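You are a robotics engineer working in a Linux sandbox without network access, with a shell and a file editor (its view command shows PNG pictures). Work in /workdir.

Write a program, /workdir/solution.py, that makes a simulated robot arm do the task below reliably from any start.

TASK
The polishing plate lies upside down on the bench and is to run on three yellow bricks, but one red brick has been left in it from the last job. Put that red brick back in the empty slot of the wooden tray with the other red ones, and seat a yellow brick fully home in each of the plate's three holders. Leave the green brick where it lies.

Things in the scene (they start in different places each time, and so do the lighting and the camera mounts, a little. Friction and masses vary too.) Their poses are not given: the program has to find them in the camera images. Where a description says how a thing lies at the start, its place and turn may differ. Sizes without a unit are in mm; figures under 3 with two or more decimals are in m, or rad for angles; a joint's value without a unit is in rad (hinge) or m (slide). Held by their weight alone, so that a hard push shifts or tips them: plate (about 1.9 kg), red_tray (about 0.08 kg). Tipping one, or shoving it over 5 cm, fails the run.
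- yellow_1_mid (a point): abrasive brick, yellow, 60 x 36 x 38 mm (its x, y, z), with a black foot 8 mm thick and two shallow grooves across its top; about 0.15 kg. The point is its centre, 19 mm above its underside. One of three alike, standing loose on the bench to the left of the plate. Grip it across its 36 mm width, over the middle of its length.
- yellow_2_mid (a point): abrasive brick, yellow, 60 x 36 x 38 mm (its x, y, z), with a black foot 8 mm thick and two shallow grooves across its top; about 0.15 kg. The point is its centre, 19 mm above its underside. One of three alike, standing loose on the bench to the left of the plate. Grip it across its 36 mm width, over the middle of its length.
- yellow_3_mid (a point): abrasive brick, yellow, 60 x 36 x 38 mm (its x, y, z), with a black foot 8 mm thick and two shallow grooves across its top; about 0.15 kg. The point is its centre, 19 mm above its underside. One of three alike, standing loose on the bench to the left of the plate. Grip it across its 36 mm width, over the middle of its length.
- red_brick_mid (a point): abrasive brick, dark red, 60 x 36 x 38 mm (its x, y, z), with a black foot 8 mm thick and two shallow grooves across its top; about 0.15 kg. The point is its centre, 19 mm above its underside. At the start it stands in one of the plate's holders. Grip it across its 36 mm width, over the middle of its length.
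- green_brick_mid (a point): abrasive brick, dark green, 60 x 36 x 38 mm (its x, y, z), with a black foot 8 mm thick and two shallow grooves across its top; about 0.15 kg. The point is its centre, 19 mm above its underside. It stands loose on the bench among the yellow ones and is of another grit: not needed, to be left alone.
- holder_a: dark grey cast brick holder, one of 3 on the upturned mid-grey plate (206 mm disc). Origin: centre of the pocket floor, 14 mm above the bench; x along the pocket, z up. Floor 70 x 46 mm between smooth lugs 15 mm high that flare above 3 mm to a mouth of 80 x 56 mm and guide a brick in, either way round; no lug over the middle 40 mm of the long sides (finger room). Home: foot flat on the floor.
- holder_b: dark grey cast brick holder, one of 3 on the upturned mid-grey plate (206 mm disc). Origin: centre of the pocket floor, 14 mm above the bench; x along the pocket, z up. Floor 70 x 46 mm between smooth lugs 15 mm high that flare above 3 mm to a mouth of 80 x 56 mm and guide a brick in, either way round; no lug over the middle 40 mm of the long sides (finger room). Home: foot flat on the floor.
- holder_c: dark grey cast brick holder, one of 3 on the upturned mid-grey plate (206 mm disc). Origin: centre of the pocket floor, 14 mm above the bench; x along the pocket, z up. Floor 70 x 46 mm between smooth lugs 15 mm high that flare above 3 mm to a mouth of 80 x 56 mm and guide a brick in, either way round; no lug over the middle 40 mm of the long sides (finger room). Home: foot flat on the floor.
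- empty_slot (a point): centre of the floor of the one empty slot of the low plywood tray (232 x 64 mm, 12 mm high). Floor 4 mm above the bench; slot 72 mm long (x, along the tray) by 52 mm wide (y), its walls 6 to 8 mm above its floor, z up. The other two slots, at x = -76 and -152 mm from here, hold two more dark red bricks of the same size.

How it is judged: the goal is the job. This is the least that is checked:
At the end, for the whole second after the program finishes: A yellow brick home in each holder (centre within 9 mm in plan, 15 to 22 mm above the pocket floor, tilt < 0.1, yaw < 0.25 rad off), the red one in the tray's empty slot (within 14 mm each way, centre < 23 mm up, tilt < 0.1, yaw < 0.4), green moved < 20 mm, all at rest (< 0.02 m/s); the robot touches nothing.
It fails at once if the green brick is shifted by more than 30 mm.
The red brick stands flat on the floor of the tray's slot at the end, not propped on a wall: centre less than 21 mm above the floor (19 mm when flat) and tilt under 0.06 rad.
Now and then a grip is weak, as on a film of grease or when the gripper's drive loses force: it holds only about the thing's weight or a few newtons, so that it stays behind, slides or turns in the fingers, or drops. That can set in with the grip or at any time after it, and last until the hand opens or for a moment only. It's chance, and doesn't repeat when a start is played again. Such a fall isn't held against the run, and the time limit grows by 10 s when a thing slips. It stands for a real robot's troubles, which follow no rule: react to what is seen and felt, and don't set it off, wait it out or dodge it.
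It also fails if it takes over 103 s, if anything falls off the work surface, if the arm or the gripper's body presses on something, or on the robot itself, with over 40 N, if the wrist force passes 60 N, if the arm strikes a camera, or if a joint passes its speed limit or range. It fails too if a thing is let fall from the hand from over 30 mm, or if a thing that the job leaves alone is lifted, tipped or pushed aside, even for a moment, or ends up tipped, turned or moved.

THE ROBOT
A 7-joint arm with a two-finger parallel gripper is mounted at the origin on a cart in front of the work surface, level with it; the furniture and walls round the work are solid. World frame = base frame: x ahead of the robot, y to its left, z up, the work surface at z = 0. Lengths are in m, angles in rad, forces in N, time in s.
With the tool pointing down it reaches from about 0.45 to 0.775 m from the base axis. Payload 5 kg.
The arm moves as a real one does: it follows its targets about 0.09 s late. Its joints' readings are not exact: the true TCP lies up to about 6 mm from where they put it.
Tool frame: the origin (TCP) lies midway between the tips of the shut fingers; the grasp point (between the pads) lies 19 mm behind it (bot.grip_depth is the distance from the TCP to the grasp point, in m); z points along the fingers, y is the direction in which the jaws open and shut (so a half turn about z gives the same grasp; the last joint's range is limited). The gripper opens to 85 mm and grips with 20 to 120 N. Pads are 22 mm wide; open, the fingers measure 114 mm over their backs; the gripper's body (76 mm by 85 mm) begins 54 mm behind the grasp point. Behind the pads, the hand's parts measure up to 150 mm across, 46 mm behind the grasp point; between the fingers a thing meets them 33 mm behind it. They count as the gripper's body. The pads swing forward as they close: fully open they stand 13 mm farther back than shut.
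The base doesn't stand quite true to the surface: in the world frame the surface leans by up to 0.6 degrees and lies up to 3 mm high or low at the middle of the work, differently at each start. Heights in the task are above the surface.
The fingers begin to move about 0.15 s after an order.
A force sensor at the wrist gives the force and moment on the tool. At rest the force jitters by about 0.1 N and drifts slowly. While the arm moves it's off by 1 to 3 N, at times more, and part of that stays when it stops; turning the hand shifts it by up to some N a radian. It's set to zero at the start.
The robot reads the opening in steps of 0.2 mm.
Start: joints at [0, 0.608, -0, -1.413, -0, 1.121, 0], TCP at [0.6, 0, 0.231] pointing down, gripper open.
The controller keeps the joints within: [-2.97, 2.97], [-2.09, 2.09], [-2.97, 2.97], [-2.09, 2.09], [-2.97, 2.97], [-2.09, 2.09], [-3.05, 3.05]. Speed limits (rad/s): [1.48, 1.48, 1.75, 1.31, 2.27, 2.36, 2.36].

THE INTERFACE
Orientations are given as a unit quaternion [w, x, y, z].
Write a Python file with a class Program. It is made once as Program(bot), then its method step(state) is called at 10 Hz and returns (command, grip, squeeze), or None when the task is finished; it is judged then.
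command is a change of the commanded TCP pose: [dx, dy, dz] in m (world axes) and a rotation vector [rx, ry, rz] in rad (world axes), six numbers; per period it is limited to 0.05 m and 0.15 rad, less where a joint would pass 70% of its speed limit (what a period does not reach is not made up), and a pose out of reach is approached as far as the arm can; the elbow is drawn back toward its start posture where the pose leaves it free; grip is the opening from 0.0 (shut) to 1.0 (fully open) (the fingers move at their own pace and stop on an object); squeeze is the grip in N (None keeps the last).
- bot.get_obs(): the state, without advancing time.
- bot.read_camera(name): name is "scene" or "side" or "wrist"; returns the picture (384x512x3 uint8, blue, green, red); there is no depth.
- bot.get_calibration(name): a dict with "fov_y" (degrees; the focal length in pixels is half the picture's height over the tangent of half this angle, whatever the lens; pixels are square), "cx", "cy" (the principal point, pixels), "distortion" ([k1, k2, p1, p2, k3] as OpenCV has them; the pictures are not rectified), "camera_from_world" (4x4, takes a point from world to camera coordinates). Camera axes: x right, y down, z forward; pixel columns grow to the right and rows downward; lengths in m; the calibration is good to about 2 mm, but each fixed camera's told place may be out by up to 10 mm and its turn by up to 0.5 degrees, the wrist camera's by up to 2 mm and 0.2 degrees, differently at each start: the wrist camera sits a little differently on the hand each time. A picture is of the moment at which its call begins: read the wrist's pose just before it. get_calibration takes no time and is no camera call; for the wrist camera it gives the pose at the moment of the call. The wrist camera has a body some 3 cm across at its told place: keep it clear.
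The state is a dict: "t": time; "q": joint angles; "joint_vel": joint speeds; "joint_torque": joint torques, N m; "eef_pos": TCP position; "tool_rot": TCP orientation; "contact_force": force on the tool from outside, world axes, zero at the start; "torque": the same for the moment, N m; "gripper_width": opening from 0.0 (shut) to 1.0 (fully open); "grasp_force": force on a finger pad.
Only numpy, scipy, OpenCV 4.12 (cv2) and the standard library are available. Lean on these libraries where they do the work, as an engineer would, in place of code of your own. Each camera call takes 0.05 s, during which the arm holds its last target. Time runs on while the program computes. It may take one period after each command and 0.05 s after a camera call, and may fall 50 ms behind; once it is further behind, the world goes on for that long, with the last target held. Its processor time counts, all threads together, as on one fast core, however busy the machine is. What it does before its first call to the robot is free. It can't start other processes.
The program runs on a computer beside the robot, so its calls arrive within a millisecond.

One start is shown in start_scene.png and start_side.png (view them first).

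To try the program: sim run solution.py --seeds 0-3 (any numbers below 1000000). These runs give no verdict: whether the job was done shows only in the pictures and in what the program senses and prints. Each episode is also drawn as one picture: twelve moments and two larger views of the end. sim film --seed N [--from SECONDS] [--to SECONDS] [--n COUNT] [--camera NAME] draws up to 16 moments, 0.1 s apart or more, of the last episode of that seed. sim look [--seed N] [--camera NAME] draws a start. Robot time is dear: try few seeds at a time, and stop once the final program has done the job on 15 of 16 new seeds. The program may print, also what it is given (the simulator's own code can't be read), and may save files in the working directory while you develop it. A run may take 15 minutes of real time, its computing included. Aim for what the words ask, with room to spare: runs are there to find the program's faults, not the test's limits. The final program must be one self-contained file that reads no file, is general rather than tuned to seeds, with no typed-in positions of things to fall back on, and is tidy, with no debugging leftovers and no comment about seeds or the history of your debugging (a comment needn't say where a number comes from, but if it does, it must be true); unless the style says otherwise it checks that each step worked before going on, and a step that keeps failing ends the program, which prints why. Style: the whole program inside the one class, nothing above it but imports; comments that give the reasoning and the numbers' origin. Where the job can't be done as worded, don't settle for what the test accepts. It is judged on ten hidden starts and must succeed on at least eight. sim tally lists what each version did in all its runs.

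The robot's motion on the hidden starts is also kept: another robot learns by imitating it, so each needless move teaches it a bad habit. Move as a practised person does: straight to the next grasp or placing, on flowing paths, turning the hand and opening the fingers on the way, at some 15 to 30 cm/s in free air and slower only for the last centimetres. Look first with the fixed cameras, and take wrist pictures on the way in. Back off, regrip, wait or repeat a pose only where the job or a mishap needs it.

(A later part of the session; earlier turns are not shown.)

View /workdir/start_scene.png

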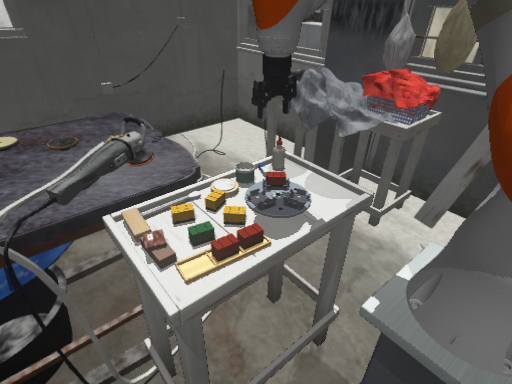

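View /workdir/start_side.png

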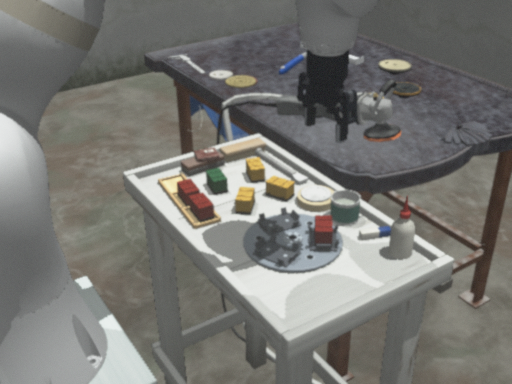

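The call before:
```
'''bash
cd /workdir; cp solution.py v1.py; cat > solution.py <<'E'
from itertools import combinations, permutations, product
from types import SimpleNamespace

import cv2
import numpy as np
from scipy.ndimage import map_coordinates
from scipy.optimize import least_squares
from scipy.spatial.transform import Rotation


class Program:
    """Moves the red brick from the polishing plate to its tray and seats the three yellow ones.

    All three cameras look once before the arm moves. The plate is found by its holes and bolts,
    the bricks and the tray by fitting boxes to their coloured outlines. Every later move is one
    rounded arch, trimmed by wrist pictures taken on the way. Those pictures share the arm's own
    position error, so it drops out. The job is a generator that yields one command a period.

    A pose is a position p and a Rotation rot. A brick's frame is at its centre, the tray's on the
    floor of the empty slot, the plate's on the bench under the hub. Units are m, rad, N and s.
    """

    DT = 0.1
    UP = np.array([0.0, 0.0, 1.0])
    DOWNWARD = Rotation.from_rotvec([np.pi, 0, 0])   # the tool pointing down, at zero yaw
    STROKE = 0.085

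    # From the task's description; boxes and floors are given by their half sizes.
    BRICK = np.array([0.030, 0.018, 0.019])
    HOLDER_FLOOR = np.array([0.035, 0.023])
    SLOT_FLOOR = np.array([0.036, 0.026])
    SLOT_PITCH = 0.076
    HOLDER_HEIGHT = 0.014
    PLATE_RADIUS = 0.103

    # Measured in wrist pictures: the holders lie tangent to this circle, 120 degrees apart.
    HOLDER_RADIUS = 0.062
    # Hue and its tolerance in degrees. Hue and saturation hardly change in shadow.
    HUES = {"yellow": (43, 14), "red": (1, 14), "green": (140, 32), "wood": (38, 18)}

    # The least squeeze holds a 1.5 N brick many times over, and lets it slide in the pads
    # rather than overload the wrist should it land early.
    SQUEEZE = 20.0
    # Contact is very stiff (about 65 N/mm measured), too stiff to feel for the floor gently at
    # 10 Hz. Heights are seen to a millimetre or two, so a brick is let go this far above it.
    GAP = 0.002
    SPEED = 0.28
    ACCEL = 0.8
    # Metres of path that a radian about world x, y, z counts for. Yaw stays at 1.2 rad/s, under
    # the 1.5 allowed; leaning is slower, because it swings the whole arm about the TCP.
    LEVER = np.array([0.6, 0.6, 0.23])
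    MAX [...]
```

```text
0.39 0.01 {'scene': array([-2.,  2.]), 'side': array([4.5, 5. ])} [0.5206 0.0314 0.004 ] [0.4363 0.3514 0.0117] 1.58 (np.float64(1.230129480124251), np.float64(1.5794428686482986))
    [array([0.638, 0.202, 0.023]), array([0.549, 0.203, 0.023]), array([0.542, 0.299, 0.023]), array([0.633, 0.313, 0.023])]
0.46 0.01 {'scene': array([-2.,  5.]), 'side': array([ 1., -4.])} [ 0.5079 -0.0259  0.001 ] [0.4398 0.3941 0.0081] 1.47 (np.float64(-1.0213657354916126), np.float64(1.4746205909199874))
    [array([0.549, 0.151, 0.021]), array([0.624, 0.325, 0.021]), array([0.638, 0.219, 0.021]), array([0.542, 0.312, 0.021])]
0.47 0.01 {'scene': array([-2.5,  0.5]), 'side': array([2.5, 3. ])} [ 0.5012 -0.0304  0.0002] [0.4477 0.3296 0.0063] 1.57 (np.float64(2.071379174676355), np.float64(1.5665307416009773))
    [array([0.543, 0.194, 0.019]), array([0.539, 0.313, 0.019]), array([0.629, 0.338, 0.019]), array([0.637, 0.2  , 0.02 ])]
0.45 0.01 {'scene': array([2. , 1.5]), 'side': array([-1.,  4.])} [0.5208 0.0245 0.0052] [0.4476 0.3862 0.0143] 1.43 (np.float64(1.6816444082180335), np.float64(1.4267056593915957))
    [array([0.632, 0.196, 0.025]), array([0.534, 0.323, 0.027]), array([0.625, 0.311, 0.026]), array([0.532, 0.203, 0.026])]
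0.49 0.01 {'scene': array([-3. , -0.5]), 'side': array([-2. , -1.5])} [ 0.5167 -0.0184 -0.0003] [0.4511 0.3075 0.0081] 1.49 (np.float64(0.22826152903252597), np.float64(1.4892844277177295))
    [array([0.56 , 0.178, 0.019]), array([0.636, 0.204, 0.019]), array([0.634, 0.307, 0.02 ]), array([0.547, 0.329, 0.02 ])]
0.39 0.01 {'scene': array([-1. , -0.5]), 'side': array([-0.5,  2.5])} [ 0.53   -0.0114  0.0046] [0.4414 0.3856 0.0095] 1.56 (np.float64(2.0655682271913687), np.float64(1.562010602473785))
    [array([0.54 , 0.263, 0.022]), array([0.631, 0.199, 0.021]), array([0.551, 0.147, 0.022]), array([0.635, 0.324, 0.022])]
0.46 0.01 {'scene': array([-3.5, -0.5]), 'side': array([ 1., -3.])} [ 0.5215 -0.0221  0.0065] [0.4372 0.3772 0.0128] 1.66 (np.float64(0.7689589975210425), np.float64(1.6581423781431102))
    [array([0.53 , 0.302, 0.025]), array([0.551, 0.2  , 0.025]), array([0.635, 0.199, 0.024]), array([0.634, 0.33 , 0.024])]
0.42 0.01 {'scene': array([1. , 3.5]), 'side': array([-3. , -0.5])} [ 0.5111 -0.0464  0.0032] [0.4473 0.2967 0.0121] 1.51 (np.float64(-0.12684787623905291), np.float64(1.5075490935199447))
    [array([0.545, 0.144, 0.023]), array([0.602, 0.198, 0.023]), array([0.623, 0.305, 0.023]), array([0.542, 0.293, 0.023])]
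```

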